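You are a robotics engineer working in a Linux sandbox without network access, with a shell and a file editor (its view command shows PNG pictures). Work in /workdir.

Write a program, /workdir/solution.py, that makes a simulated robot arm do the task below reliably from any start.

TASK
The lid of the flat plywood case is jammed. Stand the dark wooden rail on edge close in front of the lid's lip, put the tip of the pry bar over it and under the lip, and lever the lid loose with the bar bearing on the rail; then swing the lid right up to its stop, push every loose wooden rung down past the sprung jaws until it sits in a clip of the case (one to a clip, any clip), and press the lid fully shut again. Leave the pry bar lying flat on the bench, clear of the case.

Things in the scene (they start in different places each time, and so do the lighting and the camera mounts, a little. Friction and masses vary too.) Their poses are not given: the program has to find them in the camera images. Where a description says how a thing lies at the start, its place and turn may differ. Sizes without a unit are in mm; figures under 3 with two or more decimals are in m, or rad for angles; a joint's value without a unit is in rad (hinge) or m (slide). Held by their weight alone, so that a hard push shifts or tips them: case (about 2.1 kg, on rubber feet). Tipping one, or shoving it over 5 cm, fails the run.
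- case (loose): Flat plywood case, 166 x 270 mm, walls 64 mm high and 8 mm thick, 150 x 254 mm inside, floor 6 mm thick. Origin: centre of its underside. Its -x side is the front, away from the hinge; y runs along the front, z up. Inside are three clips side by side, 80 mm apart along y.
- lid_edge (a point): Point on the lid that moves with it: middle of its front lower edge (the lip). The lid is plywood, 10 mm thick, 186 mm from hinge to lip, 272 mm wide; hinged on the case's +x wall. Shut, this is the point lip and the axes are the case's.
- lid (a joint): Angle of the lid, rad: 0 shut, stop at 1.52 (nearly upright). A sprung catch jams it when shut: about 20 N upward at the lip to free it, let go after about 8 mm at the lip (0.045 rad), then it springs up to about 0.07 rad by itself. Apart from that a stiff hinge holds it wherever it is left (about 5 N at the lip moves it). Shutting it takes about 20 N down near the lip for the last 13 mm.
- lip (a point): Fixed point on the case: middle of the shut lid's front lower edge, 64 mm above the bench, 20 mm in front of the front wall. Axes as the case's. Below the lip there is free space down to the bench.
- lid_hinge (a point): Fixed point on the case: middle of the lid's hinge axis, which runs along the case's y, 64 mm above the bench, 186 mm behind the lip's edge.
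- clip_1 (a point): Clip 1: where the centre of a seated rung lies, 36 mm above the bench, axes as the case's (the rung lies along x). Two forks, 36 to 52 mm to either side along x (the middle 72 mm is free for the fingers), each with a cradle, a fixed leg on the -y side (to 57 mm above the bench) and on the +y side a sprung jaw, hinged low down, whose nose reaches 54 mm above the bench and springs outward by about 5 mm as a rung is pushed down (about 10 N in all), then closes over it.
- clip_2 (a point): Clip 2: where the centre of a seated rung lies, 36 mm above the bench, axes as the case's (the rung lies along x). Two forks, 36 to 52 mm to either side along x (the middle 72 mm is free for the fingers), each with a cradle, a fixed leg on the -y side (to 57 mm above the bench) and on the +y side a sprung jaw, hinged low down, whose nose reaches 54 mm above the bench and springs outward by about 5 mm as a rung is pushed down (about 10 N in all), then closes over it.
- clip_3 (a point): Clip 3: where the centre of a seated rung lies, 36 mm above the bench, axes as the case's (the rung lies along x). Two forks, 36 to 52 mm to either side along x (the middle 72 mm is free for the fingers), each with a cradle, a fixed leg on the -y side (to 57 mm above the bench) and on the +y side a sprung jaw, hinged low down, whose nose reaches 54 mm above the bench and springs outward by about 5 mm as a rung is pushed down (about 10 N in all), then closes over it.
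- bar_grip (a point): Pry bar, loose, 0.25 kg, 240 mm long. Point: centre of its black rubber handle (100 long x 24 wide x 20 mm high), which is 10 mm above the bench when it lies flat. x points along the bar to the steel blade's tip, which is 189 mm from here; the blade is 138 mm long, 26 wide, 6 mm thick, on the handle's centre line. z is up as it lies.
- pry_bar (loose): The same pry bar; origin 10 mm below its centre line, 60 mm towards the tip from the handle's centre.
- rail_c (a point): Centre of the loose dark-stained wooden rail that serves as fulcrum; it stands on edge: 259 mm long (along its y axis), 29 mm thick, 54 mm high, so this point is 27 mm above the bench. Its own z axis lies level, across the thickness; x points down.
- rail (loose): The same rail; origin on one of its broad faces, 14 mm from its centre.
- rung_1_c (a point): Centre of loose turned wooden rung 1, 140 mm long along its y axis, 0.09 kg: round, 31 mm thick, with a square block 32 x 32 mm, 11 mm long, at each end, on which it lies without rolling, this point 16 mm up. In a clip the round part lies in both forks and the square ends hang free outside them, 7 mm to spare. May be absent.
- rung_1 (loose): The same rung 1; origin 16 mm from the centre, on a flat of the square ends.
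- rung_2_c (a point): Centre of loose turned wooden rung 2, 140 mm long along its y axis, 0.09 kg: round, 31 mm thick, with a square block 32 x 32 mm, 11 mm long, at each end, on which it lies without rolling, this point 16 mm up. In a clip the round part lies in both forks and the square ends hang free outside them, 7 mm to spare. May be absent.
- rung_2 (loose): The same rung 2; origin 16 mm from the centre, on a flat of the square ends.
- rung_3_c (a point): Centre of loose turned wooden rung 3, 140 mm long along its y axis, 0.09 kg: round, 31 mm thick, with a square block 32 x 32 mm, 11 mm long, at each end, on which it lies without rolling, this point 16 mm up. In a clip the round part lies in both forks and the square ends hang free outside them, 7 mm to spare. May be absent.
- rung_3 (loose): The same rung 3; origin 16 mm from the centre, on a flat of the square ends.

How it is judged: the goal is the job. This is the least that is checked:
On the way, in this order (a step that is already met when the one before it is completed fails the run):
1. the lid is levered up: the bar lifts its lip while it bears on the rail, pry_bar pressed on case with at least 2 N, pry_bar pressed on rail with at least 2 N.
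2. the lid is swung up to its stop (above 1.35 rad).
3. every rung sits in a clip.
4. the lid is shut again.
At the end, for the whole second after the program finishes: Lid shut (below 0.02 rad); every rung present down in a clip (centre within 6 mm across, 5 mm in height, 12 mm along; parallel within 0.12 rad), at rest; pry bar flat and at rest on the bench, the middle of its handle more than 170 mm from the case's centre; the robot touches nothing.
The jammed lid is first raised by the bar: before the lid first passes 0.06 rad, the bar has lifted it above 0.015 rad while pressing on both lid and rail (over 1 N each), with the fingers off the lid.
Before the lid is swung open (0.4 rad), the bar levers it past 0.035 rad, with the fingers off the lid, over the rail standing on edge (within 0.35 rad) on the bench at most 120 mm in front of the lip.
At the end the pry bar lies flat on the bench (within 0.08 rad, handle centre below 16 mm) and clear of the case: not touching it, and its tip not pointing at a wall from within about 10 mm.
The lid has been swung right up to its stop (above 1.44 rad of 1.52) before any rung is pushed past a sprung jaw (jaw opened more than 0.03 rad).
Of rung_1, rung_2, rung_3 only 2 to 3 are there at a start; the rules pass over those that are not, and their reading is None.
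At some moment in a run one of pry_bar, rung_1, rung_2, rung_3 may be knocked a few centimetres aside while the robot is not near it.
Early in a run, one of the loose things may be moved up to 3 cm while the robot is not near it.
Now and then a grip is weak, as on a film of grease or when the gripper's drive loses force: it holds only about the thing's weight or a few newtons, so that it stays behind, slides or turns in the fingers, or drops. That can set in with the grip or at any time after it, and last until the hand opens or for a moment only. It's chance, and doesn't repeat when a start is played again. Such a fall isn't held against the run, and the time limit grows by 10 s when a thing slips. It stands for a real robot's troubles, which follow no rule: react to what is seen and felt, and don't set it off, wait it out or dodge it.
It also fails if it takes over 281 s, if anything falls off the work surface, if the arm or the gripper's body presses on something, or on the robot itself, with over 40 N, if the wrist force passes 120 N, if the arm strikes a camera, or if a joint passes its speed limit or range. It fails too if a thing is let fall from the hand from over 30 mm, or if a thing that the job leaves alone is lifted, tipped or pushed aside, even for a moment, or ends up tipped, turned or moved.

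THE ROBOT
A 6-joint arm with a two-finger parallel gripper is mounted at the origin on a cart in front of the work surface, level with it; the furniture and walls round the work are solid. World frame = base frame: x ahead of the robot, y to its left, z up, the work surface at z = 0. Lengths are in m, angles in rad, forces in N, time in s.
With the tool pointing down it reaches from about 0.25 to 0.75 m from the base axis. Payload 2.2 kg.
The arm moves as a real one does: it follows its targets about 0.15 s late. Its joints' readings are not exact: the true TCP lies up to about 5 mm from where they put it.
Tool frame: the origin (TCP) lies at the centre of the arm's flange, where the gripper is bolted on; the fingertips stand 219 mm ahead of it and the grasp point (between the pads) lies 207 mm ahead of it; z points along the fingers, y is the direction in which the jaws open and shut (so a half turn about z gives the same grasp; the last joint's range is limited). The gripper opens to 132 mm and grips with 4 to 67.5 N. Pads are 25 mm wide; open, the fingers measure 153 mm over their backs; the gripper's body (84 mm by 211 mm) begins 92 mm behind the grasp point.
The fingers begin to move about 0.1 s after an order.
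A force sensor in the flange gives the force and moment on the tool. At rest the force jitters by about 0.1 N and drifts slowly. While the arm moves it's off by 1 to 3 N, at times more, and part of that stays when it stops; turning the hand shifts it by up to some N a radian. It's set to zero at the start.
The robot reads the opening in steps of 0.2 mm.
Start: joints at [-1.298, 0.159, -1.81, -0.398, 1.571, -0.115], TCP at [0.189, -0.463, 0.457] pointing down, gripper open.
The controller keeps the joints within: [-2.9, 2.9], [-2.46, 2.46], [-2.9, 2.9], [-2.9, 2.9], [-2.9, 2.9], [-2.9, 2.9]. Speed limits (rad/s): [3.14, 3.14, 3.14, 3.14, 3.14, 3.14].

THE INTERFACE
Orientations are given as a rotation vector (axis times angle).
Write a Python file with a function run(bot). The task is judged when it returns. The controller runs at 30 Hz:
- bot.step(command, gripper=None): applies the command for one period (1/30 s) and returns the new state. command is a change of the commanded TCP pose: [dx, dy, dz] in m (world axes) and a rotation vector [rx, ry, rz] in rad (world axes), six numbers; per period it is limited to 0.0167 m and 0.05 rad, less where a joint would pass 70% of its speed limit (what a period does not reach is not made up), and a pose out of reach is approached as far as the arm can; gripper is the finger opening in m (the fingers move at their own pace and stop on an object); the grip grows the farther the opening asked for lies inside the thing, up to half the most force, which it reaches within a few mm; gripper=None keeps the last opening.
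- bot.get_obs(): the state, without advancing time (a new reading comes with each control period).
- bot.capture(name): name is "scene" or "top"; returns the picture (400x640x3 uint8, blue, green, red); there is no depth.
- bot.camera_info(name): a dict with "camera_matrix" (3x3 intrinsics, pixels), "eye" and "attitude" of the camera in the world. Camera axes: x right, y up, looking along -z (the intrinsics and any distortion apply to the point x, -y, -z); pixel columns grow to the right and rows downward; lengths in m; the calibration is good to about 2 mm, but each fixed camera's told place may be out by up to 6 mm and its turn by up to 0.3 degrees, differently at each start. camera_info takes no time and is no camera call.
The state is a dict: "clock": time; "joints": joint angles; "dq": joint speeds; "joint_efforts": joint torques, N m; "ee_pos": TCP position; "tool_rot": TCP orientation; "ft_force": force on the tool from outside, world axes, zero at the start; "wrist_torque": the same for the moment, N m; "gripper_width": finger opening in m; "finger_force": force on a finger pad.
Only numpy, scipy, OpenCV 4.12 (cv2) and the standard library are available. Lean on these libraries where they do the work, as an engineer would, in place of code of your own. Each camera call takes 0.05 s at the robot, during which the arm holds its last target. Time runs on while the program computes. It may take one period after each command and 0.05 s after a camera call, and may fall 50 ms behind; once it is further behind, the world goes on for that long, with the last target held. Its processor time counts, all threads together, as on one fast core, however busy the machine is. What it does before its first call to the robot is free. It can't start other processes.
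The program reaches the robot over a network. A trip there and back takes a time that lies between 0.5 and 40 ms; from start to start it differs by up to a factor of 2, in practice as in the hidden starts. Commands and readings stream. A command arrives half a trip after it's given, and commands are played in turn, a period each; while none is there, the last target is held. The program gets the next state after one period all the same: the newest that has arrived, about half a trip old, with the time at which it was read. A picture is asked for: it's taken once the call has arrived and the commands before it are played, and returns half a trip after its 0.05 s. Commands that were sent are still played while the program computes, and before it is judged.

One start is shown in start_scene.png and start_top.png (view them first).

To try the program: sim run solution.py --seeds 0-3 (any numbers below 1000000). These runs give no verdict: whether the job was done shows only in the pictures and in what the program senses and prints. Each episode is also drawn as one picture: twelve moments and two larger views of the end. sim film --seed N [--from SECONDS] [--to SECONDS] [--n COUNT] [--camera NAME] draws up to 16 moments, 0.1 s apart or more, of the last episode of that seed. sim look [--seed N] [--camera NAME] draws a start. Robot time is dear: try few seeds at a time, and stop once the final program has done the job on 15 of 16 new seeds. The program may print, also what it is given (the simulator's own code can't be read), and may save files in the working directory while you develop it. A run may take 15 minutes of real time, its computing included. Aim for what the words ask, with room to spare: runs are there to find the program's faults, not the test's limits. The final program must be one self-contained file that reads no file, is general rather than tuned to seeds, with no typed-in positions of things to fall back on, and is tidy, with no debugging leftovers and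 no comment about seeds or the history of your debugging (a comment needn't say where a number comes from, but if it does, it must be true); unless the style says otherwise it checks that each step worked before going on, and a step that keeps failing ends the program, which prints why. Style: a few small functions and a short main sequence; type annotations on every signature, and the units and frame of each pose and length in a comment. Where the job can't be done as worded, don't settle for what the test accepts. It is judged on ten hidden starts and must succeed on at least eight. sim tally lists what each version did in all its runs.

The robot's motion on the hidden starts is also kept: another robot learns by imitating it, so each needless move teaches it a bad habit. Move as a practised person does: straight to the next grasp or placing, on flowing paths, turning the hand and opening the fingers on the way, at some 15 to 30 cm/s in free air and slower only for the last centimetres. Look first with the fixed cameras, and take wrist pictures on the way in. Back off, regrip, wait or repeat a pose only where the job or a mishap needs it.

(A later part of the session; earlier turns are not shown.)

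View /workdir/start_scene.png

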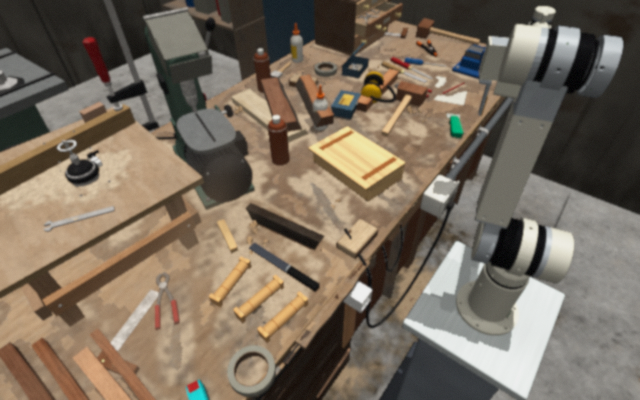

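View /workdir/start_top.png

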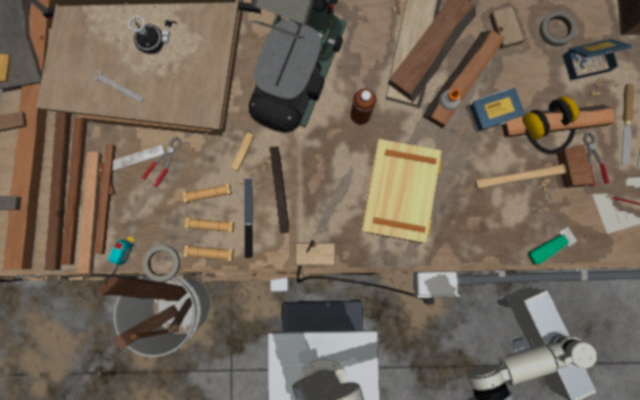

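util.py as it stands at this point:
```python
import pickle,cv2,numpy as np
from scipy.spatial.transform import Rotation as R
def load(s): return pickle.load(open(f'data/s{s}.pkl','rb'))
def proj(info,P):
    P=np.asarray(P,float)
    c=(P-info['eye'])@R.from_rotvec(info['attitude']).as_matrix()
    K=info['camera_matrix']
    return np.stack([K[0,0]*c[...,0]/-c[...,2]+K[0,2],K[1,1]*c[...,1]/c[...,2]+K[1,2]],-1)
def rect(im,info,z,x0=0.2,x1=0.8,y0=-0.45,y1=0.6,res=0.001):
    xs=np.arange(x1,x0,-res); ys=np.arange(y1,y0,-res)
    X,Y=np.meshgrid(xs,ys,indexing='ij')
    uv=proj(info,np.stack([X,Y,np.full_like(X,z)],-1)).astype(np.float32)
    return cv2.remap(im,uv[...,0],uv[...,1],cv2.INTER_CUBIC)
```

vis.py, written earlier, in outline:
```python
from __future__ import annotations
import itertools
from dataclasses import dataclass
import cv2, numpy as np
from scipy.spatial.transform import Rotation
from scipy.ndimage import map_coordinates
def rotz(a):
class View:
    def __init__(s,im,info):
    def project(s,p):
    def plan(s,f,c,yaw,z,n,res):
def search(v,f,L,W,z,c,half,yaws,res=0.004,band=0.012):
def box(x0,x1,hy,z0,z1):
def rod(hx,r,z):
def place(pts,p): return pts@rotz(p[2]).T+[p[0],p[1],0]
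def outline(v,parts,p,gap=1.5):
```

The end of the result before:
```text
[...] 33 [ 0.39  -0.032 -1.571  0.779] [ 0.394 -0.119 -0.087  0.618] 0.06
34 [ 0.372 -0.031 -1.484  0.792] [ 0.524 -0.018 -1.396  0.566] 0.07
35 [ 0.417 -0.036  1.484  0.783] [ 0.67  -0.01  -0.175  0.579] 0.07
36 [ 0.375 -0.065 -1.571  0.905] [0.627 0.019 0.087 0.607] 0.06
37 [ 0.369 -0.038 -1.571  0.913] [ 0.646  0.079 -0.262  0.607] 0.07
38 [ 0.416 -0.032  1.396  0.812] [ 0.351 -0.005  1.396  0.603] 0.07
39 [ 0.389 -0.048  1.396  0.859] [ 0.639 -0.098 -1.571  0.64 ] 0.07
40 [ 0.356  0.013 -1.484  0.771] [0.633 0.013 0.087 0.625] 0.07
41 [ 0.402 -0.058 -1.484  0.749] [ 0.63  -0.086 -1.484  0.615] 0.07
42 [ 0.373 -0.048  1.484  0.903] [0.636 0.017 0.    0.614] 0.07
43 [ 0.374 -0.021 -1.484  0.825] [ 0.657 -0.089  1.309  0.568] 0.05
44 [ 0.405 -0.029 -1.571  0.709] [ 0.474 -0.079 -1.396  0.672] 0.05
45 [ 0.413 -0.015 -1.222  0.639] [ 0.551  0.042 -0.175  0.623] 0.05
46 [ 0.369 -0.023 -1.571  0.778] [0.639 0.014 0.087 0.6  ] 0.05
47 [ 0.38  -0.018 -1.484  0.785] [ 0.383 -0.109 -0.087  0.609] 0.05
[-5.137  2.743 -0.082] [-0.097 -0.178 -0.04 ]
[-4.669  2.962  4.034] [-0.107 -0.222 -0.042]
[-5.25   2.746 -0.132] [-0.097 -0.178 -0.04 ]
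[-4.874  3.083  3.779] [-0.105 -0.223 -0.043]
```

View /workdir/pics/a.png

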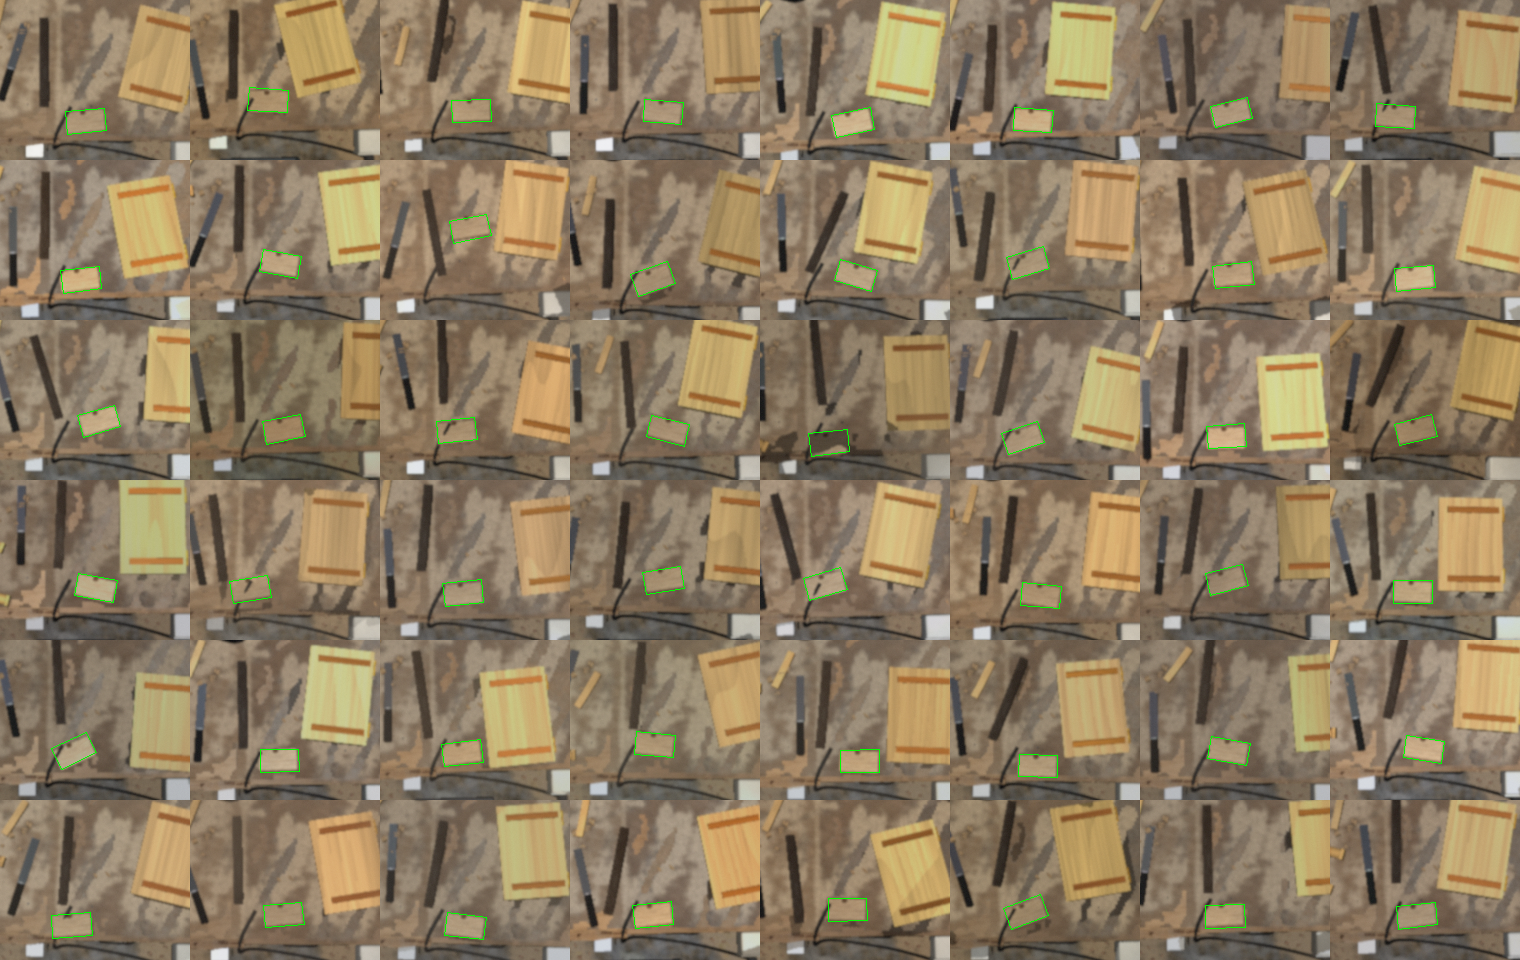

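```bash
cd /workdir; cat > t4.py <<'E'
from util import *
from vis import *
np.set_printoptions(precision=2,suppress=True,linewidth=200)
res=pickle.load(open('data/coarse.pk','rb'))
for gam in (1,2.2):
  R_={}
  for s in range(48):
    d=load(s); v=View(d['top'][0],d['top_info']); u=View(d['scene'][0],d['scene_info']); r=res[s]
    for w in (u,v):
        b,g,r_=cv2.split(((w.im.astype(np.float32)+8)/128)**gam)
        w.f={'yellow':np.log((r_+g)/2/b)/gam,'dark':-(r_+g+b)/3,'grey':(b-(r_+g)/2)}
    df=np.mean([fit(u,'yellow',RUNG,fit(v,'yellow',RUNG,q[:3])[0])[0]-fit(v,'yellow',RUNG,q[:3])[0] for q in r['rung'][:2]],0)
    c=r['case'][0,:3].copy(); c[2]-=np.pi/2; c[:2]+=rotz(c[2])[:2,0]*.01
    b=r['bar'][0,:3].copy(); b[:2]-=rotz(b[2])[:2,0]*.0695
    rail=[q for q in r['rail'] if np.linalg.norm(q[:2]-r['bar'][0,:2])>.03][0]
    for nm,f,m,p in [('case','yellow',CASE,c),('rail','dark',RAIL,rail[:3]),('bar','grey',BAR,b),('rung','yellow',RUNG,r['rung'][0,:3])]:
        a,ia=fit(v,f,m,p); bb,ib=fit(u,f,m,a+df)
        R_.setdefault(nm,[]).append([*((bb-a-df)*1000)]+[i[k] for i in (ia,ib) for k in ('good','ends','grow','rms')])
  for k,x in R_.items(): x=np.array(x); print(gam,k,'\n mean',x.mean(0),'\n std ',x.std(0),'\n min ',x.min(0))
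E
python3 t4.py
```

```text
1 case 
 mean [ 0.84  0.35  2.37  0.9   0.8   0.05  0.31  0.91  0.88 -0.34  0.27] 
 std  [2.5  3.11 6.58 0.04 0.04 0.18 0.05 0.14 0.13 0.24 0.05] 
 min  [ -3.85  -5.59 -15.41   0.77   0.65  -0.36   0.24   0.19   0.25  -1.15   0.21]
1 rail 
 mean [-2.09  1.71 -3.17  0.93  0.72 -0.55  0.22  0.6   0.25 -0.85  0.27] 
 std  [3.89 1.44 5.33 0.05 0.28 0.08 0.04 0.13 0.11 0.14 0.02] 
 min  [-15.6   -1.16 -15.51   0.79   0.    -0.76   0.1    0.24   0.    -1.12   0.21]
1 bar 
 mean [ 0.03  2.17 -0.96  0.83  0.91 -0.59  0.26  0.54  0.58 -0.88  0.36] 
 std  [0.82 0.86 4.9  0.09 0.16 0.08 0.04 0.05 0.38 0.1  0.04] 
 min  [ -2.17   0.6  -11.83   0.65   0.33  -0.8    0.17   0.44   0.    -1.12   0.29]
1 rung 
 mean [ 0.03 -0.03  0.63  1.    0.99 -0.47  0.16  0.95  0.87 -0.51  0.19] 
 std  [0.38 0.3  3.21 0.01 0.04 0.13 0.03 0.04 0.15 0.12 0.04] 
 min  [-0.82 -0.74 -8.75  0.95  0.78 -0.71  0.08  0.79  0.32 -0.69  0.1 ]
2.2 case 
 mean [ 0.75  0.46  2.39  0.9   0.8   0.05  0.31  0.9   0.87 -0.36  0.27] 
 std  [2.64 3.36 6.62 0.04 0.05 0.18 0.05 0.18 0.16 0.33 0.05] 
 min  [ -5.8   -5.6  -15.35   0.76   0.63  -0.37   0.24   0.05   0.11  -1.7    0.21]
2.2 rail 
 mean [-1.92  2.   -3.41  0.96  0.9  -0.25  0.23  0.76  0.34 -0.42  0.31] 
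 std  [5.67 1.53 6.25 0.04 0.15 0.09 0.05 0.04 0.15 0.17 0.03] 
 min  [-15.92  -1.06 -18.23   0.82   0.5   -0.47   0.1    0.67   0.    -0.73   0.25]
2.2 bar 
 mean [ 0.05  2.19  0.61  0.99  0.97 -0.19  0.17  0.97  0.95 -0.45  0.28] 
 std  [1.04 0.85 4.58 0.02 0.09 0.04 0.04 0.03 0.11 0.06 0.02] 
 min  [-4.21  0.56 -9.79  0.95  0.67 -0.27  0.11  0.87  0.5  -0.58  0.22]
2.2 rung 
 mean [ 0.03 -0.03  0.62  1.    0.99 -0.47  0.15  0.95  0.87 -0.5   0.19] 
 std  [0.38 0.3  3.2  0.01 0.03 0.13 0.03 0.04 0.15 0.12 0.04] 
 min  [-0.83 -0.74 -8.72  0.95  0.89 -0.71  0.08  0.79  0.32 -0.69  0.1 ]
```

```bash
cd /workdir; cat > solution.py <<'E'
"""Lever a jammed case open with a pry bar, clip the loose rungs into it and shut it again.

Lengths are in m, angles in rad, forces in N and times in s throughout.

spot   (x, y, yaw) of a thing on the bench, in the world as the top camera sees it.
pose   (x, y, z, heading, pitch, roll) of the grasp point, in the world as the robot reads it.
       The heading is that of the tool's x axis, level and across the jaws. With pitch and roll
       zero the fingers point down; positive pitch dips the x axis and positive roll swings the
       fingertips to the left of the heading.
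thing  A thing's own frame has its origin on the bench, z up and x along its length. The case's
       frame is the one of the task: x from the lip to the hinge.
"""
from __future__ import annotations

import itertools
from dataclasses import dataclass
from typing import Any, Callable

import cv2
import numpy as np
from scipy.spatial.transform import Rotation

Array = np.ndarray
Leg = tuple[Array, float]  # a pose and the speed (m/s) at which to go there

DT = 1 / 30
FAST, BRISK, SLOW, FEEL = 0.28, 0.16, 0.07, 0.02  # m/s
TRIES = 4

# Tool frame, m.
GRASP_DEPTH = 0.207  # flange to grasp point
FINGERTIP = 0.012  # grasp point to fingertips
PAD_HALF = 0.0125  # half a pad's width
FINGER = 0.0105  # a finger's thickness
BODY_HALF = (0.025, 0.1055)  # half the gripper's body across and along the jaws

# World, m. Left of FURNITURE_Y the bench's fixed furniture overhangs from FURNITURE_X on.
FURNITURE_X, FURNITURE_Y = 0.698, -0.06
BENCH_X = (0.32, 0.745)  # the free bench top
WORK_CENTRE, WORK_HALF = np.array([0.53, 0.05]), np.array([0.22, 0.47])  # where things are sought
CRUISE = 0.10  # height at which the grasp point clears everything but the open lid

# Case frame, m; lid angles in rad.
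LIP_X, HINGE_X, RIM_Z = -0.103, 0.083, 0.064
LID_LENGTH, LID_THICK, LID_HALF = 0.186, 0.010, 0.136
LID_STOP = 1.52
CLIP_Y, CLIP_Z = (0.08, 0.0, -0.08), 0.036
RAIL_GAP = 0.045  # from the lip to the rail's nearer face

# Things' own frames, m.
RAIL_THICK, RAIL_HIGH = 0.029, 0.054
HANDLE_WIDE, BAR_Z, BLADE_THICK, BAR_TIP = 0.024, 0.010, 0.006, 0.189
BAR_HOLD = 0.028  # grip ahead of the handle's centre, near the bar's balance point
RUNG_THICK, RUNG_Z = 0.031, 0.016
OFFCUT_SIZE, OFFCUT_HIGH = (0.114, 0.066), 0.018  # a stray block that must not be touched


class Mishap(Exception):
    """A step went wrong in a way that another try may mend."""


class Hopeless(Exception):
    """The job cannot be finished."""


# ---------------------------------------------------------------- geometry

def turn(yaw: float) -> Array:
    """Rotation matrix about z."""
    c, s = np.cos(yaw), np.sin(yaw)
    return np.array([[c, -s, 0.0], [s, c, 0.0], [0.0, 0.0, 1.0]])


def to_world(points: Any, spot: Array) -> Array:
    """Points (m) of a thing's frame, given in the frame that its spot is given in."""
    return np.asarray(points) @ turn(spot[2]).T + [spot[0], spot[1], 0.0]


def to_thing(xy: Array, spot: Array) -> Array:
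    """A place on the bench (m), given in the frame of the thing at the spot."""
    return turn(spot[2])[:2, :2].T @ (xy[:2] - spot[:2])


def shifted(spot: Array, x: float, y: float = 0.0, yaw: float = 0.0) -> Array:
    """The spot that lies at (x, y, yaw) in the frame of another."""
    return np.r_[to_world([x, y, 0.0], spot)[:2], spot[2] + yaw]


def nearest_turn(angle: float, to: float, period: float = np.pi) -> float:
    """The angle, give or take whole periods, that is nearest to another."""
    return angle + period * round((to - angle) / period)


def gap(a: Array, size_a: tuple[float, float], b: Array, size_b: tuple[float, float]) -> float:
    """Clearance (m) of two rectangles, centred on their spots; negative if they overlap."""
    axes_a, axes_b = turn(a[2])[:2, :2], turn(b[2])[:2, :2]
    axes = np.c_[axes_a, axes_b].T
    spread = (np.abs(axes @ axes_a) @ size_a + np.abs(axes @ axes_b) @ size_b) / 2
    return float(np.max(np.abs(axes @ (b[:2] - a[:2])) - spread))


def lid_point(angle: float, along: float, above: float) -> tuple[float, float]:
    """(x, z) in the case's frame of a point `along` the lid from the hinge and `above` its underside (m)."""
    c, s = np.cos(angle), np.sin(angle)
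    return HINGE_X - along * c + above * s, RIM_Z + along * s + above * c


def attitude(pose: Array) -> Rotation:
    """The tool's orientation in the world."""
    return Rotation.from_euler("xyz", [np.pi + pose[5], pose[4], pose[3]])


def backed(pose: Array, point: Any) -> Array:
    """The pose that puts a point (tool axes, m from the grasp point) where the given one has the grasp point."""
    return np.r_[pose[:3] - attitude(pose).apply(point), pose[3:]]


def at_height(pose: Array, z: float) -> Array:
    """The pose with another z (m)."""
    return np.r_[pose[:2], z, pose[3:]]


# ---------------------------------------------------------------- vision

@dataclass(frozen=True)
class Shape:
    """What a thing looks like; lengths in m, in the thing's frame."""
    cue: str  # the picture's channel in which it outshines the bench
    parts: tuple[Array, ...]  # corners of its convex parts
    size: tuple[float, float]  # its outline from above
    middle: float  # x of that outline's centre
    height: float  # z of that outline
    seen_from: float = -np.inf  # x behind which it is hidden


def box(x: tuple[float, float], half_y: float, z: tuple[float, float]) -> Array:
    """Corners of a box (m, thing's frame)."""
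    return np.array(list(itertools.product(x, (-half_y, half_y), z)))


def rod(half_x: float, radius: float, z: float) -> Array:
    """Rim points of a cylinder along x (m, thing's frame)."""
    return np.array([(x, radius * np.cos(a), z + radius * np.sin(a))
                     for x in (-half_x, half_x) for a in np.arange(16) * np.pi / 8])


def case_shape(angle: float) -> Shape:
    """The case with its lid at an angle; the lid is the last part."""
    corners = [lid_point(angle, along, above) for along in (0, LID_LENGTH) for above in (0, LID_THICK)]
    lid = np.array([(x, y, z) for x, z in corners for y in (-LID_HALF, LID_HALF)])
    return Shape("yellow", (box((-HINGE_X, HINGE_X), 0.135, (0, RIM_Z)), lid),
                 (LID_LENGTH, 2 * LID_HALF), (LIP_X + HINGE_X) / 2, RIM_Z + LID_THICK)


RAIL = Shape("dark", (box((-0.1295, 0.1295), RAIL_THICK / 2, (0, RAIL_HIGH)),), (0.259, RAIL_THICK), 0.0, RAIL_HIGH)
BAR = Shape("grey", (box((-0.05, 0.05), HANDLE_WIDE / 2, (0, 0.02)), box((0.05, BAR_TIP), 0.013, (0.007, 0.013))),
            (0.239, 0.025), 0.0695, 0.015)
RUNG = Shape("yellow", (rod(0.06, RUNG_THICK / 2, RUNG_Z), box((-0.07, -0.059), 0.016, (0, 0.032)),
                        box((0.059, 0.07), 0.016, (0, 0.032))), (0.14, 0.032), 0.0, 0.025)


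class View:
    """One picture, with the projection from the world (m) to its pixels."""

    def __init__(self, image: Array, info: dict, shift: Array) -> None:
        axes = np.diag([1.0, -1.0, -1.0]) @ Rotation.from_rotvec(info["attitude"]).as_matrix().T
        self.matrix = info["camera_matrix"] @ np.c_[axes, -axes @ (info["eye"] + shift)]
        linear = ((np.arange(256, dtype=np.float32) + 8) / 128) ** 2.2
        blue, green, red = cv2.split(cv2.LUT(image, linear))
        warm = (red + green) / 2
        yellow = cv2.log(warm / blue) / 2.2
        self.cues = {"yellow": yellow, "steel": -yellow, "dark": -warm, "grey": blue - warm,
                     "light": cv2.log(warm) / 2.2}

    def project(self, points: Array) -> Array:
        """Pixels of world points (m)."""
        image = points @ self.matrix[:, :3].T + self.matrix[:, 3]
        return image[:, :2] / image[:, 2:]

    def plan(self, cue: str, spot: Array, z: float, half: Array, cell: float) -> tuple[Array, Array]:
        """A cue's map of the plane at height z, `half` (m) each way from a spot, and its cell-to-world matrix."""
        cells = np.ceil(half / cell).astype(int)
        axes = turn(spot[2])[:2, :2] * cell
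        to_bench = np.c_[axes, spot[:2] - axes @ cells]
        homography = self.matrix @ np.vstack([to_bench, [0, 0, z], [0, 0, 1]])
        return cv2.warpPerspective(self.cues[cue], homography, tuple(2 * cells + 1), borderMode=cv2.BORDER_REPLICATE,
                                   flags=cv2.INTER_LINEAR | cv2.WARP_INVERSE_MAP), to_bench

    def edges(self, cue: str, pixels: Array, normals: Array, reach: float = 0.0) -> Array:
        """How much the cue falls outward, for each pixel, at quarter pixels within `reach` along its normal."""
        steps = np.arange(-reach - 1, reach + 1.01, 0.25)
        line = pixels[:, None] + steps[:, None] * normals[:, None]
        along = normals[:, None, ::-1] * [0.7, -0.7]
        profile = sum(cv2.remap(self.cues[cue], (line + k * along).astype(np.float32), None, cv2.INTER_CUBIC)
                      for k in (-1, 0, 1)) / 3
        return profile[:, :-8] - profile[:, 8:]


def slid(plan: Array, dx: int, dy: int) -> Array:
    """A map's values dx, dy cells away."""
    return np.roll(plan, (-dy, -dx), (0, 1))


def contrast_score(plan: Array, length: float, width: float) -> Array:
    """How far a rectangle (cells) about each cell outshines the strips round it, all along its length."""
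    third, across = int(length / 3 - 0.5), int(width - 1) | 1
    inner = cv2.blur(plan, (third | 1, across))
    side, end = cv2.blur(plan, (3 * third | 1, 3)), cv2.blur(plan, (3, across))
    dx, dy = round(length / 2 + 1.5), round(width / 2 + 1.5)
    strips = np.array([slid(side, 0, dy), slid(side, 0, -dy), slid(end, dx, 0), slid(end, -dx, 0)])
    inside = np.minimum.reduce([inner, slid(inner, third, 0), slid(inner, -third, 0)])
    return inside - (strips.max(0) + strips.mean(0)) / 2


def border_score(plan: Array, length: float, width: float) -> Array:
    """How much of a rectangle (cells) about each cell runs along straight edges, light or dark."""
    gx, gy = cv2.Sobel(plan, cv2.CV_32F, 1, 0), cv2.Sobel(plan, cv2.CV_32F, 0, 1)
    dx, dy = round(length / 2), round(width / 2)
    end = np.abs(cv2.blur(gx / np.sqrt(gx * gx + 4 * gy * gy + 0.02), (1, 2 * dy - 3)))
    side = np.abs(cv2.blur(gy / np.sqrt(4 * gx * gx + gy * gy + 0.02), (2 * dx - 3, 1)))
    sides = np.array([slid(end, dx, 0), slid(end, -dx, 0), slid(side, 0, dy), slid(side, 0, -dy)])
    return (sides.mean(0) + sides.min(0)) / 2


def search(views: list[View], cue: str, size: tuple[float, float], z: float, cell: float,
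           score: Callable[[Array, float, float], Array] = contrast_score,
           centre: Array = WORK_CENTRE, half: Array = WORK_HALF) -> list[Array]:
    """Spots of the likeliest rectangles of a size (m) at height z, within `half` (m) of `centre`, best first."""
    found = []
    for yaw in np.radians(np.arange(-90, 90, 5)):
        extent = np.abs(turn(yaw)[:2, :2]).T @ half + np.array(size) / 2 + 4 * cell
        plans = [view.plan(cue, np.r_[centre, yaw], z, extent, cell) for view in views]
        scores = sum(score(plan, size[0] / cell, size[1] / cell) for plan, _ in plans)
        rows, columns = np.nonzero((scores >= cv2.dilate(scores, np.ones((9, 9), np.uint8))) & (scores > 0.02))
        xy = np.c_[columns, rows, np.ones(len(rows))] @ plans[0][1].T
        found.append(np.c_[xy, np.full(len(rows), yaw), scores[rows, columns]][np.all(np.abs(xy - centre) <= half, 1)])
    peaks = np.vstack(found)
    spots = []
    while len(peaks) and len(spots) < 8:
        spots.append(peaks[peaks[:, 3].argmax(), :3])
        offsets = (peaks[:, :2] - spots[-1][:2]) @ turn(spots[-1][2])[:2, :2]
        peaks = peaks[np.any(np.abs(offsets) > [0.7 * size[0], size[1]], 1)]
    return spots


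def outline(view: View, shape: Shape, spot: Array) -> tuple[Array, Array, Array]:
    """Points along a thing's silhouette (m, thing's frame), their outward normals (pixels) and their parts."""
    points, normals, owners, hulls = [], [], [], []
    for owner, part in enumerate(shape.parts):
        pixels = view.project(to_world(part, spot)).astype(np.float32)
        ring = cv2.convexHull(pixels, returnPoints=False)[:, 0]
        sides = pixels[np.roll(ring, -1)] - pixels[ring]
        lengths = np.linalg.norm(sides, axis=1)
        outward = sides[:, ::-1] * [1, -1] / lengths[:, None]
        hulls.append((outward, np.sum(outward * pixels[ring], 1)))
        for first, last, length, normal in zip(ring, np.roll(ring, -1), lengths, outward):
            count = int(min((length - 2.5) / 1.5, 24))
            if count > 0:
                share = (1.5 + (length - 3) * (np.arange(count) + 0.5) / count) / length
                points.append(part[first] + share[:, None] * (part[last] - part[first]))
                normals.append(np.tile(normal, (count, 1)))
                owners.append(np.full(count, owner))
    points, normals, owners = np.vstack(points), np.vstack(normals), np.concatenate(owners)
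    beside = view.project(to_world(points, spot)) + 0.7 * normals
    free = points[:, 0] > shape.seen_from
    for owner, (outward, limits) in enumerate(hulls):
        free &= (owners == owner) | np.any(beside @ outward.T > limits, 1)
    return points[free], normals[free], owners[free]


@dataclass
class Sighting:
    """A shape fitted to the edges in one picture."""
    spot: Array
    match: float  # share of the outline that lies on an edge, on the sides or the ends, whichever is less
    pixels: Array  # where those edges lie
    normals: Array
    strengths: Array
    on_end: Array  # which of them bound the thing lengthwise


def fit(view: View, shape: Shape, guess: Array, reach: float = 5.0) -> Sighting:
    """Pull a shape's silhouette onto the edges within `reach` pixels of a guessed spot."""
    spot = np.array(guess, float)
    for span in (reach, 3.0, 2.5):
        points, normals, _ = outline(view, shape, spot)
        pixels = view.project(to_world(points, spot))
        falls = view.edges(shape.cue, pixels, normals, span)
        steps = np.arange(-span, span + 0.01, 0.25)
        strengths = falls.max(1)
        crest = np.clip(falls - 0.7 * strengths[:, None], 0, None) * (np.abs(steps - steps[falls.argmax(1), None]) < 1.6)
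        offsets = crest @ steps / (crest.sum(1) + 1e-9)
        slopes = [np.sum((view.project(to_world(points, spot + d)) - pixels) * normals, 1) / 1e-4 for d in np.eye(3) * 1e-4]
        jacobian = np.c_[np.array(slopes).T, np.ones(len(points))]  # last: blur shrinks the whole outline
        typical = max(np.percentile(strengths, 65), 0.02)
        weights = trust = np.clip(strengths / typical, 0, 1) ** 2
        for _ in range(6):
            weighted = jacobian.T * weights
            change = np.linalg.solve(weighted @ jacobian + np.diag([1, 1, 1e-2, 1e-3]), weighted @ offsets)
            misses = offsets - jacobian @ change
            weights = trust / (1 + (misses / 0.5) ** 2)
        spot += change[:3]
    lengthwise, crosswise = np.abs(jacobian[:, :2] @ turn(spot[2])[:2, :2]).T
    on_end = lengthwise > crosswise
    good = (np.abs(misses + change[3] + 0.3) < 0.8) & (strengths > 0.3 * typical)
    match = min(good[group].sum() / max(group.sum(), 1) for group in (on_end, ~on_end))
    return Sighting(spot, match, pixels + normals * offsets[:, None], normals, strengths, on_end)


def find(view: View, shape: Shape, cell: float = 0.004) -> list[Sighting]:
    """Everything on the bench that might be a thing of this shape, either way round, best first."""
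    sightings = []
    for middle in search([view], shape.cue, shape.size, shape.height, cell):
        ways = (0.0, np.pi) if shape.middle else (0.0,)
        sightings += [fit(view, shape, shifted(shifted(middle, 0, 0, way), -shape.middle)) for way in ways]
    return sightings


def find_case(top: View) -> Array:
    """Spot of the shut case; its lip faces the side of the bench that has room to work."""
    shape = case_shape(0.0)
    middles = search([top], shape.cue, shape.size, shape.height, 0.008)
    if not middles:
        raise Hopeless("the case is not in sight")
    middle = middles[0]
    middle[2] = nearest_turn(middle[2], np.copysign(np.pi / 2, middle[1] - WORK_CENTRE[1]))
    return fit(top, shape, shifted(middle, -shape.middle)).spot


def find_bar(top: View) -> Array | None:
    """Spot of the pry bar: a long thing, steel blue at one end and dark at the other."""
    for middle in search([top], BAR.cue, BAR.size, BAR.height, 0.004)[:3]:
        light, _ = top.plan("light", middle, BAR.height, np.array([0.1, 0.004]), 0.004)
        steel, _ = top.plan("steel", middle, BAR.height, np.array([0.1, 0.004]), 0.004)
        if light[:, :15].mean() > light[:, -15:].mean():
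            middle[2] += np.pi
        seen = fit(top, BAR, shifted(middle, -BAR.middle))
        if seen.match > 0.4 and np.percentile(steel, 70) > np.median(top.cues["steel"][::8, ::8]) + 0.15:
            return seen.spot
    return None


def find_rail(top: View) -> Array | None:
    """Spot of the rail, if it stands on edge."""
    for middle in search([top], RAIL.cue, RAIL.size, RAIL.height, 0.004)[:3]:
        seen = fit(top, RAIL, middle)
        if seen.match > 0.4:
            return seen.spot
    return None


def find_rungs(top: View, case: Array) -> list[Array]:
    """Spots of the rungs that lie outside the case."""
    middles = search([top], RUNG.cue, RUNG.size, RUNG.height, 0.004)
    seen = [fit(top, RUNG, middle) for middle in middles if np.any(np.abs(to_thing(middle, case)) > [HINGE_X, LID_HALF])]
    return [one.spot for one in seen if one.match > 0.6]


def lid_angle(views: list[tuple[View, Array]], angles: Array) -> float:
    """Which of the angles puts the lid's silhouette on the strongest edges, given each view's spot of the case."""
    scores = np.zeros(len(angles))
    for (index, angle), (view, spot) in itertools.product(enumerate(angles), views):
        shape = case_shape(angle)
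        points, normals, owners = outline(view, shape, spot)
        lid = owners == len(shape.parts) - 1
        pixels = view.project(to_world(points[lid], spot)) - 0.3 * normals[lid]
        scores[index] += np.clip(view.edges(shape.cue, pixels, normals[lid]), 0, 0.3).mean()
    return float(angles[scores.argmax()])
E
cat > t5.py <<'E'
from util import *
import solution as S, time
np.set_printoptions(precision=2,suppress=True,linewidth=200)
cv2.setNumThreads(1)
res=pickle.load(open('data/coarse.pk','rb'))
for s in range(48):
    d=load(s); t=time.process_time(); v=S.View(d['top'][0],d['top_info'],np.zeros(3)); u=S.View(d['scene'][0],d['scene_info'],np.zeros(3)); t1=time.process_time()-t
    case=S.find_case(v); cs=S.fit(u,S.case_shape(0),case,8)
    out=[]
    for sh,n in ((S.BAR,2),(S.RAIL,3),(S.RUNG,8)):
        m=S.search([v],sh.cue,sh.size,sh.height,.004)[:n]
        out.append(np.array([S.fit(v,sh,S.shifted(q,-sh.middle)).match for q in m]))
    t=time.process_time(); bar=S.find_bar(v); rail=S.find_rail(v); rungs=S.find_rungs(v,case);t2=time.process_time()-t
    t=time.process_time();la=S.lid_angle([(v,case),(u,cs.spot)],np.arange(-.04,.15,.015));t3=time.process_time()-t
    print(s,'%.3f %.2f %.3f'%(t1,t2,t3),'%.2f %.2f'%(S.fit(v,S.case_shape(0),case).match,cs.match),*out,len(rungs),'%.3f'%la,'BAR' if bar is None or np.linalg.norm(S.shifted(bar,.07)[:2]-res[s]['bar'][0,:2])>.02 or abs(bar[2])>1 else '', 'RAIL' if rail is None or np.linalg.norm(rail[:2]-res[s]['bar'][0,:2])<.04 else '')
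E
python3 t5.py
```

```text
0 0.017 0.41 0.020 0.77 0.96 [0.71 0.29] [1.   0.   0.19] [1.   1.   0.   0.   0.1  0.25 0.12 0.1 ] 2 -0.010  
1 0.010 0.39 0.021 0.75 0.90 [1. 0.] [0.96 0.   0.1 ] [1.   1.   0.   0.   0.2  0.2  0.08 0.3 ] 2 -0.010  
2 0.007 0.27 0.013 0.69 0.87 [1.   0.43] [0.   0.88 0.  ] [1.   1.   0.   0.   0.3  0.17 0.06 0.23] 2 -0.010  
3 0.007 0.28 0.015 0.81 0.94 [1.   0.29] [1.  0.  0.2] [1.   1.   0.   0.2  0.   0.42 0.1  0.38] 2 -0.010  
4 0.007 0.27 0.014 0.81 0.96 [0.86 0.2 ] [0.   1.   0.19] [1.   1.   1.   0.5  0.   0.   0.25 0.4 ] 3 0.005  
5 0.005 0.26 0.013 0.54 0.00 [0.86 0.  ] [1.   0.   0.12] [1.   1.   0.   0.   0.4  0.27 0.04 0.1 ] 2 -0.040  
6 0.005 0.39 0.021 0.62 0.82 [0.71 0.  ] [1.   0.   0.11] [1.   1.   0.   0.   0.3  0.33 0.1  0.17] 2 0.005  
7 0.010 0.36 0.025 0.81 0.91 [1.  0.2] [1. 0. 0.] [1.   1.   0.   0.   0.3  0.33 0.4  0.18] 2 -0.010  
8 0.007 0.28 0.013 0.83 0.94 [0.   0.57] [1. 0. 0.] [1.  1.  0.3 0.  0.  0.2 0.3 0. ] 2 0.005  
9 0.005 0.27 0.012 0.75 0.82 [1.   0.17] [1. 0. 0.] [1.   1.   1.   0.3  0.   0.   0.42 0.02] 3 0.005  
10 0.005 0.26 0.013 0.79 0.91 [1. 0.] [0.   0.96 0.21] [1.   1.   1.   0.   0.   0.2  0.17 0.36] 3 0.005  
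11 0.008 0.28 0.015 0.79 0.85 [1.   0.43] [1.   0.   0.08] [0.98 1.   0.   0.   0.3  0.4  0.35 0.12] 2 0.005  
12 0.005 0.25 0.013 0.61 0.96 [1.   0.24] [0.96 0.   0.12] [1.   1.   1.   0.   0.2  0.   0.2  0.17] 3 0.005  
13 0.005 0.38 0.019 0.79 0.91 [0.95 0.18] [1.   0.04 0.31] [1.   1.   1.   0.2  0.   0.   0.25 0.12] 3 0.005  
14 0.006 0.45 0.021 0.79 0.92 [1.   0.14] [1.   0.   0.18] [1.   1.   0.   0.   0.3  0.08 0.4  0.28] 2 0.005  
15 0.007 0.41 0.018 0.81 0.87 [0.98 0.16] [0.78 0.   0.  ] [1.   1.   0.4  0.   0.   0.29 0.18 0.3 ] 2 -0.010  
16 0.006 0.25 0.013 0.58 0.76 [1.   0.18] [1.   0.   0.14] [1.   1.   0.4  0.   0.   0.23 0.   0.4 ] 2 -0.010  
17 0.005 0.28 0.014 0.75 0.82 [1.   0.16] [1. 0. 0.] [1.   1.   0.1  0.   0.   0.31 0.42 0.  ] 2 0.005  
18 0.006 0.29 0.013 0.81 0.89 [0.98 0.14] [0.75 0.   0.  ] [0.98 1.   0.   0.   0.2  0.44 0.34 0.1 ] 2 0.005  
19 0.007 0.26 0.013 0.60 0.96 [0.95 0.  ] [0.   0.62 0.15] [1.   1.   0.   0.   0.1  0.4  0.1  0.24] 2 -0.010  
20 0.005 0.26 0.014 0.74 0.90 [0.99 0.43] [0.88 0.   0.1 ] [1.   0.8  0.88 0.   0.2  0.33 0.   0.26] 3 0.020  
21 0.010 0.35 0.013 0.63 0.00 [0.71 0.26] [0.12 0.98 0.1 ] [1.   1.   1.   0.   0.   0.   0.4  0.35] 3 -0.040  
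22 0.006 0.24 0.013 0.46 0.94 [0.71 0.41] [1.   0.   0.23] [1.  1.  1.  0.  0.  0.2 0.3 0. ] 3 -0.010  
23 0.005 0.26 0.012 0.67 0.91 [1. 0.] [0.   0.98 0.  ] [0.9  1.   1.   0.   0.   0.   0.21 0.2 ] 3 0.005  
24 0.007 0.40 0.022 0.67 0.90 [0.92 0.  ] [0.89 0.   0.06] [1.   1.   1.   0.   0.   0.4  0.3  0.16] 3 0.005  
25 0.006 0.42 0.025 0.83 0.89 [0.86 0.43] [0.5  0.   0.08] [1.   1.   1.   0.   0.   0.1  0.33 0.04] 3 -0.010  
26 0.007 0.42 0.025 0.83 0.90 [0.99 0.39] [0.5  0.   0.15] [1.   1.   1.   0.   0.   0.2  0.33 0.1 ] 3 -0.010  
27 0.008 0.41 0.013 0.60 0.82 [0.98 0.25] [0.98 0.   0.21] [0.9  1.   0.2  0.   0.   0.17 0.   0.02] 2 -0.010  
28 0.005 0.25 0.013 0.69 0.89 [0.71 0.14] [0.67 0.   0.24] [1.  1.  0.  0.  0.2 0.2 0.4 0.1] 2 -0.010  
29 0.006 0.26 0.014 0.81 0.91 [1.   0.29] [1.   0.   0.24] [1.   1.   0.   0.   0.   0.33 0.1  0.  ] 2 0.005  
30 0.006 0.26 0.013 0.81 0.84 [1.   0.29] [0.88 0.   0.19] [1.   1.   0.   0.   0.2  0.25 0.16 0.2 ] 2 -0.010  
31 0.005 0.27 0.014 0.83 0.90 [0.97 0.23] [1.   0.   0.15] [1.   1.   0.   0.   0.   0.35 0.06 0.3 ] 2 0.005  
32 0.005 0.30 0.014 0.65 0.04 [0.94 0.05] [0.92 0.11 0.  ] [1.   1.   0.   0.   0.3  0.3  0.2  0.27] 2 0.080  
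33 0.006 0.26 0.013 0.39 0.91 [0.57 0.43] [1.   0.   0.42] [1.   1.   0.   0.   0.2  0.44 0.18 0.18] 2 -0.010  
34 0.007 0.27 0.013 0.71 0.49 [0.96 0.22] [0.98 0.   0.19] [1.   1.   0.2  0.   0.   0.1  0.38 0.16] 2 0.020  
35 0.007 0.32 0.023 0.75 0.84 [0.98 0.24] [0.   0.88 0.23] [1.   1.   1.   0.1  0.   0.   0.08 0.23] 3 0.005  
36 0.008 0.34 0.018 0.81 0.92 [0.71 0.  ] [0.  1.  0.1] [1.   1.   0.4  0.   0.   0.2  0.16 0.42] 2 -0.010  
37 0.006 0.30 0.013 0.83 0.92 [0.86 0.35] [0.   0.83 0.12] [1.   1.   1.   0.   0.   0.4  0.3  0.42] 3 0.005  
38 0.006 0.28 0.013 0.81 0.84 [0.86 0.2 ] [0.84 0.   0.08] [1.   1.   1.   0.   0.3  0.   0.25 0.18] 3 0.005  
39 0.007 0.27 0.013 0.79 0.95 [0.99 0.  ] [0.   0.5  0.25] [1.   1.   1.   0.6  0.   0.   0.27 0.48] 3 0.005  
40 0.006 0.43 0.020 0.81 0.95 [1.   0.33] [0.67 0.   0.  ] [1.  0.9 1.  0.  0.  0.  0.2 0.1] 3 -0.010  
41 0.009 0.40 0.020 0.81 0.92 [1.   0.29] [0.  1.  0.1] [1.   1.   0.1  0.22 0.   0.   0.33 0.1 ] 2 0.005  
42 0.007 0.42 0.021 0.75 0.93 [0.97 0.08] [0.06 0.9  0.04] [1.   1.   0.   0.2  0.   0.17 0.16 0.29] 2 0.005  
43 0.007 0.42 0.019 0.67 0.92 [0.71 0.38] [0.89 0.   0.04] [1.   1.   1.   0.1  0.   0.   0.25 0.2 ] 3 -0.010  
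44 0.008 0.40 0.026 0.79 0.89 [1.   0.29] [0.   0.98 0.35] [1.   1.   1.   0.1  0.   0.   0.14 0.5 ] 3 0.005  
45 0.009 0.27 0.013 0.65 0.93 [0.97 0.29] [1.  0.  0.2] [1.   1.   1.   0.   0.   0.   0.33 0.08] 3 -0.010  
46 0.005 0.27 0.013 0.71 0.86 [0.86 0.14] [0.56 0.   0.17] [1.   1.   1.   0.4  0.   0.   0.33 0.1 ] 3 -0.010  
47 0.006 0.25 0.013 0.43 0.93 [1.  0.2] [0.88 0.   0.1 ] [1.   1.   1.   0.   0.   0.2  0.31 0.38] 3 0.005
```

```bash
cd /workdir; python3 - <<'E'
t=open('solution.py').read()
old=t[t.index("    spot = np.array(guess, float)\n    for span"):t.index("        slopes = [")]
new='''    spot = np.array(guess, float)
    for span in (reach, 1.5, 1.0):
        points, normals, _ = outline(view, shape, spot)
        pixels = view.project(to_world(points, spot))
        offsets, strengths = snap(view, shape.cue, pixels, normals, span)
'''
t=t.replace(old,new)
t=t.replace('''def fit(view: View''','''def snap(view: View, cue: str, pixels: Array, normals: Array, reach: float) -> tuple[Array, Array]:
    """Offsets (pixels) and strengths of the edges next to an outline, once it is slid as a whole to suit them."""
    span = np.ceil(1.5 * reach + 2.5)
    steps = np.arange(-span, span + 0.01, 0.25)
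    falls = view.edges(cue, pixels, normals, span)
    moves = np.array(list(itertools.product(np.arange(-reach, reach + 0.01, 0.5), repeat=2))) @ normals.T
    met = np.clip(falls[np.arange(len(falls)), np.rint(4 * (moves + span - 0.3)).astype(int)], 0, None)
    falls = falls * (np.abs(steps - moves[np.sqrt(met).sum(1).argmax(), :, None]) < 2.5)
    strengths = falls.max(1)
    crest = np.clip(falls - 0.7 * strengths[:, None], 0, None) * (np.abs(steps - steps[falls.argmax(1), None]) < 1.6)
    return crest @ steps / (crest.sum(1) + 1e-9), strengths


def fit(view: View''')
open('solution.py','w').write(t)
E
cat > t6.py <<'E'
from util import *
import solution as S, time
np.set_printoptions(precision=1,suppress=True,linewidth=200)
cv2.setNumThreads(1); ims=[]; RR=[]; SS=[]
for s in range(48):
    d=load(s); v=S.View(d['top'][0],d['top_info'],np.zeros(3))
    case=S.find_case(v)
    for q in S.search([v],'yellow',S.RUNG.size,.025,.004):
        if q[1]<.1 or q[1]>.45: continue
        f=S.fit(v,S.RUNG,q); m,_=v.plan('yellow',f.spot,.016,np.array([.1,.035]),.001)
        def wd(p):
            lo=(np.median(p[:8])+np.median(p[-8:]))/2; hi=np.median(p[len(p)//2-5:len(p)//2+6]); return np.clip((p-lo)/(hi-lo),0,1).sum()
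        w=wd(m[:,60:140].mean(1)); l=wd(m[30:41].mean(0))
        (RR if f.match>.7 and q[0]<.66 else SS).append([s,q[0]*1e3,q[1]*1e3,l,w,f.match*10])
RR=np.array(RR);SS=np.array(SS); print(len(RR),RR.min(0),RR.max(0)); print(SS[(SS[:,3]>90)&(SS[:,4]>14)])
E
python3 t6.py; python3 t5.py | cut -c1-150
```

```text
117 [  0.  353.4 240.9 138.8  26.7   8. ] [ 47.  636.2 407.8 154.6  35.1  10. ]
[[  0.  700.  236.3 121.9  24.6   0. ]
 [  1.  694.2 242.7 145.3  25.6   1. ]
 [  2.  590.9 153.8 120.6  27.8   3. ]
 [  2.  718.  186.9 118.5  43.    4. ]
 [  3.  682.9 217.  123.   24.    2. ]
 [  3.  350.5 122.3 129.4  44.9   3.3]
 [  4.  697.8 206.  126.6  25.8   4. ]
 [  5.  691.  218.1 121.7  24.6   4. ]
 [  5.  346.2 115.2 133.8  33.1   2.7]
 [  6.  675.  181.  125.9  25.2   3. ]
 [  6.  353.6 110.9 132.9  31.8   2.7]
 [  7.  707.6 232.  123.4  25.9   3. ]
 [  8.  668.4 223.8 122.5  24.2   3. ]
 [  8.  341.7 107.9 132.   37.5   1.5]
 [  8.  327.2 220.3 126.9  42.8   0. ]
 [  9.  745.7 239.6 135.4  25.6   3. ]
 [ 10.  714.2 243.3 123.7  24.8   2. ]
 [ 11.  631.  162.2 123.2  24.5   3. ]
 [ 12.  676.8 180.5 127.3  25.3   2. ]
 [ 13.  734.8 226.6 134.9  26.2   2. ]
 [ 14.  694.8 245.4 120.9  25.1   1. ]
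 [ 15.  669.  186.8 125.8  26.    4. ]
 [ 15.  350.5 122.3 132.   29.5   3.1]
 [ 16.  740.1 228.2 119.4  25.5   4. ]
 [ 16.  345.3 116.2 125.1  38.    3.1]
 [ 17.  685.8 242.2 121.1  24.7   1. ]
 [ 17.  345.3 116.2 114.5  38.8   3. ]
 [ 18.  714.6 237.6 140.7  24.9   2. ]
 [ 19.  631.9 119.3 121.4  23.4   2. ]
 [ 20.  721.3 221.3 138.2  26.    8.8]
 [ 21.  632.1 122.  121.6  24.3   0. ]
 [ 22.  684.2 181.2 128.8  23.4   2. ]
 [ 22.  331.4 121.6 140.3  40.    3. ]
 [ 23.  672.3 176.  138.3  24.4   0. ]
 [ 23.  353.1 125.4 134.6  42.8   4. ]
 [ 24.  720.1 244.7 119.2  25.5   4. ]
 [ 25.  723.  223.1 124.4  24.3   1. ]
 [ 26.  679.4 206.4 124.   23.8   2. ]
 [ 27.  693.1 225.8 121.6  24.7   2. ]
 [ 28.  692.4 250.6 121.4  24.9   3. ]
 [ 29.  663.9 163.2 136.4  23.9   1. ]
 [ 30.  682.8 224.2 120.3  24.6   2. ]
 [ 31.  650.3 220.7 120.9  27.5   0. ]
 [ 31.  353.1 125.4 119.9  29.6   3.5]
 [ 32.  698.6 262.1 115.6  26.5   3. ]
 [ 33.  705.4 216.  136.7  26.3   2. ]
 [ 34.  701.4 218.9 122.6  25.5   2. ]
 [ 34.  349.  112.2 122.6  35.7   2.5]
 [ 35.  579.2 162.1 125.6  26.5   1. ]
 [ 35.  350.5 122.3 121.   36.3   2.5]
 [ 36.  648.6 162.4 125.   26.6   4. ]
 [ 36.  342.3 118.8 121.2  31.7   3.8]
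 [ 37.  624.5 129.5 120.7  25.7   4. ]
 [ 37.  355.6 128.4 125.   39.9   3.8]
 [ 38.  673.5 115.5 122.   24.1   3. ]
 [ 38.  353.5 119.7 123.4  38.6   2.7]
 [ 39.  718.  210.8 132.2  25.2   6. ]
 [ 39.  351.  116.7 126.5  37.7   2.7]
 [ 40.  667.7 184.4 131.6  23.4   0. ]
 [ 41.  694.1 220.1 130.8  24.3   0. ]
 [ 42.  724.  236.4 130.1  25.1   2. ]
 [ 42.  351.  116.7 136.4  40.    3.1]
 [ 43.  667.4 184.2 137.5  25.9   1. ]
 [ 43.  346.2 103.7 104.6  37.1   1.9]
 [ 44.  692.6 190.4 136.1  23.7   1.2]
 [ 45.  685.2 246.8 118.2  25.4   0. ]
 [ 46.  705.7 226.5 122.2  25.6   3. ]
 [ 47.  695.6 204.4 130.2  24.2   2.9]]
0 0.046 0.28 0.013 0.77 0.96 [0.71 0.43] [1.  0.  0.2] [1.   1.   0.   0.   0.   0.25 0.12 0.2 ] 2 -0.010  
1 0.008 0.32 0.017 0.75 0.90 [1. 0.] [0.96 0.   0.1 ] [1.   1.   0.   0.   0.1  0.3  0.08 0.3 ] 2 -0.010  
2 0.005 0.28 0.013 0.69 0.89 [1.   0.43] [0.   0.88 0.19] [1.   1.   0.   0.   0.3  0.5  0.44 0.4 ] 2 -0.010  
3 0.007 0.28 0.013 0.81 0.94 [1.   0.29] [1.   0.   0.23] [1.   1.   0.   0.2  0.   0.48 0.12 0.33] 2 -0.010  
4 0.006 0.49 0.027 0.81 0.96 [0.86 0.33] [0.   1.   0.25] [1.   1.   1.   0.4  0.   0.   0.17 0.36] 3 0.005  
5 0.006 0.31 0.012 0.54 0.82 [0.86 0.14] [1.   0.   0.12] [1.   1.   0.   0.   0.4  0.27 0.2  0.2 ] 2 -0.010  
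6 0.005 0.41 0.020 0.62 0.82 [0.71 0.  ] [1.   0.06 0.2 ] [1.   1.   0.   0.   0.3  0.38 0.36 0.27] 2 0.005  
7 0.007 0.41 0.027 0.81 0.93 [1.   0.14] [1.  0.  0.2] [1.   1.   0.   0.   0.3  0.31 0.3  0.18] 2 -0.010  
8 0.007 0.40 0.020 0.83 0.94 [0.   0.57] [1.   0.   0.25] [1.   1.   0.3  0.   0.   0.15 0.3  0.  ] 2 0.005  
9 0.007 0.47 0.026 0.75 0.86 [1.   0.17] [1.   0.02 0.15] [1.   1.   1.   0.3  0.31 0.   0.25 0.28] 3 0.005  
10 0.008 0.29 0.021 0.79 0.93 [1.   0.27] [0.   0.96 0.33] [1.   1.   1.   0.   0.   0.2  0.25 0.2 ] 3 0.005  
11 0.006 0.46 0.021 0.79 0.87 [1.   0.43] [1.   0.   0.18] [0.98 1.   0.   0.   0.3  0.42 0.42 0.4 ] 2 0.005  
12 0.007 0.43 0.021 0.61 0.96 [1.   0.32] [0.94 0.   0.23] [1.   1.   1.   0.   0.2  0.   0.1  0.25] 3 0.005  
13 0.008 0.40 0.014 0.79 0.91 [0.95 0.14] [1.   0.06 0.27] [1.   1.   1.   0.2  0.   0.   0.44 0.4 ] 3 0.005  
14 0.006 0.31 0.013 0.79 0.92 [1.   0.14] [1.  0.  0.2] [1.   1.   0.   0.   0.1  0.24 0.4  0.32] 2 0.005  
15 0.005 0.40 0.019 0.81 0.87 [0.98 0.15] [0.78 0.   0.21] [1.   1.   0.4  0.   0.   0.38 0.13 0.31] 2 -0.010  
16 0.007 0.38 0.017 0.58 0.76 [1.   0.14] [1.   0.   0.16] [1.   1.   0.4  0.   0.   0.31 0.   0.33] 2 -0.010  
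17 0.007 0.37 0.019 0.73 0.84 [1. 0.] [1.   0.   0.37] [1.   1.   0.1  0.   0.   0.3  0.42 0.08] 2 0.005  
18 0.008 0.37 0.017 0.81 0.89 [0.98 0.14] [0.75 0.   0.27] [0.98 1.   0.   0.   0.2  0.5  0.44 0.4 ] 2 0.005  
19 0.005 0.41 0.018 0.60 0.96 [0.95 0.26] [0.   0.62 0.23] [1.   1.   0.   0.   0.2  0.4  0.37 0.28] 2 -0.010  
20 0.005 0.26 0.013 0.73 0.90 [0.99 0.43] [0.88 0.04 0.23] [1.   0.8  0.88 0.   0.18 0.42 0.   0.38] 3 0.020  
21 0.006 0.26 0.013 0.63 0.89 [0.71 0.27] [0.1  0.98 0.27] [1.  1.  1.  0.  0.  0.  0.4 0.3] 3 0.005  
22 0.005 0.25 0.013 0.44 0.92 [0.71 0.41] [1.   0.   0.11] [1.  1.  1.  0.  0.  0.2 0.3 0.1] 3 -0.010  
23 0.005 0.26 0.012 0.67 0.91 [1.   0.29] [0.   0.98 0.11] [0.9  1.   1.   0.48 0.   0.   0.25 0.4 ] 3 0.005  
24 0.004 0.35 0.017 0.67 0.90 [0.92 0.19] [0.89 0.   0.04] [1.   1.   1.   0.   0.   0.4  0.3  0.28] 3 -0.010  
25 0.009 0.35 0.013 0.83 0.89 [0.86 0.43] [0.5  0.   0.08] [1.   1.   1.   0.   0.   0.1  0.5  0.16] 3 -0.010  
26 0.007 0.34 0.019 0.83 0.88 [0.99 0.39] [0.5 0.  0.1] [1.   1.   1.   0.   0.   0.2  0.33 0.2 ] 3 -0.010  
27 0.006 0.33 0.018 0.60 0.76 [0.98 0.29] [0.98 0.   0.12] [0.9  1.   0.2  0.   0.   0.25 0.1  0.28] 2 -0.010  
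28 0.006 0.26 0.012 0.69 0.89 [0.71 0.24] [0.67 0.   0.27] [1.   1.   0.   0.   0.3  0.34 0.4  0.14] 2 -0.010  
29 0.005 0.25 0.013 0.81 0.91 [1.   0.43] [1.   0.   0.22] [1.   1.   0.   0.   0.1  0.25 0.4  0.06] 2 0.005  
30 0.005 0.35 0.015 0.81 0.86 [1.   0.29] [0.88 0.   0.  ] [1.   1.   0.   0.   0.2  0.25 0.34 0.2 ] 2 -0.010  
31 0.006 0.36 0.018 0.83 0.90 [0.97 0.26] [1. 0. 0.] [1.   1.   0.   0.   0.   0.35 0.46 0.33] 2 0.005  
32 0.007 0.34 0.014 0.65 0.88 [0.97 0.21] [0.92 0.1  0.  ] [1.   1.   0.   0.   0.3  0.3  0.04 0.36] 2 0.005  
33 0.005 0.38 0.018 0.43 0.91 [0.86 0.51] [1.   0.   0.38] [1.   1.   0.   0.   0.2  0.48 0.14 0.1 ] 2 -0.010  
34 0.006 0.31 0.013 0.22 0.37 [0.96 0.26] [0.98 0.   0.19] [1.   1.   0.2  0.   0.   0.25 0.31 0.14] 2 0.035  
35 0.005 0.34 0.013 0.75 0.80 [0.98 0.24] [0.   0.88 0.29] [1.   1.   1.   0.1  0.   0.   0.1  0.25] 3 0.005  
36 0.005 0.41 0.023 0.81 0.92 [0.71 0.  ] [0.  1.  0.2] [1.   1.   0.4  0.   0.   0.38 0.2  0.42] 2 -0.010  
37 0.006 0.26 0.013 0.83 0.92 [0.86 0.38] [0.   0.83 0.08] [1.   1.   1.   0.   0.   0.4  0.38 0.42] 3 0.005  
38 0.005 0.28 0.013 0.81 0.84 [0.86 0.3 ] [0.88 0.   0.19] [1.   1.   1.   0.   0.3  0.   0.27 0.  ] 3 0.005  
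39 0.006 0.26 0.014 0.79 0.95 [0.99 0.  ] [0.   0.5  0.33] [1.   1.   1.   0.6  0.   0.   0.27 0.48] 3 0.005  
40 0.006 0.32 0.018 0.81 0.95 [1.   0.33] [0.67 0.   0.14] [1.   0.9  1.   0.   0.   0.   0.48 0.2 ] 3 -0.010  
41 0.006 0.29 0.013 0.81 0.92 [1.   0.41] [0.  1.  0.1] [1.   1.   0.   0.1  0.   0.   0.46 0.4 ] 2 0.005  
42 0.005 0.29 0.016 0.75 0.93 [0.98 0.  ] [0.1  0.9  0.15] [1.   1.   0.   0.2  0.   0.42 0.16 0.31] 2 0.005  
43 0.006 0.25 0.013 0.67 0.92 [0.71 0.39] [0.89 0.   0.27] [1.   1.   1.   0.1  0.   0.   0.19 0.3 ] 3 -0.010  
44 0.005 0.26 0.013 0.79 0.89 [1.   0.29] [0.   0.98 0.44] [1.   1.   1.   0.12 0.   0.   0.18 0.42] 3 0.005  
45 0.006 0.25 0.013 0.65 0.93 [0.97 0.29] [1.   0.   0.19] [1.  1.  1.  0.  0.  0.  0.4 0.4] 3 -0.010  
46 0.004 0.25 0.013 0.71 0.86 [0.86 0.35] [0.56 0.   0.27] [1.   1.   1.   0.3  0.   0.1  0.38 0.3 ] 3 -0.010  
47 0.006 0.28 0.012 0.43 0.93 [1.   0.22] [0.88 0.   0.1 ] [1.   1.   1.   0.   0.   0.29 0.31 0.2 ] 3 0.005
```

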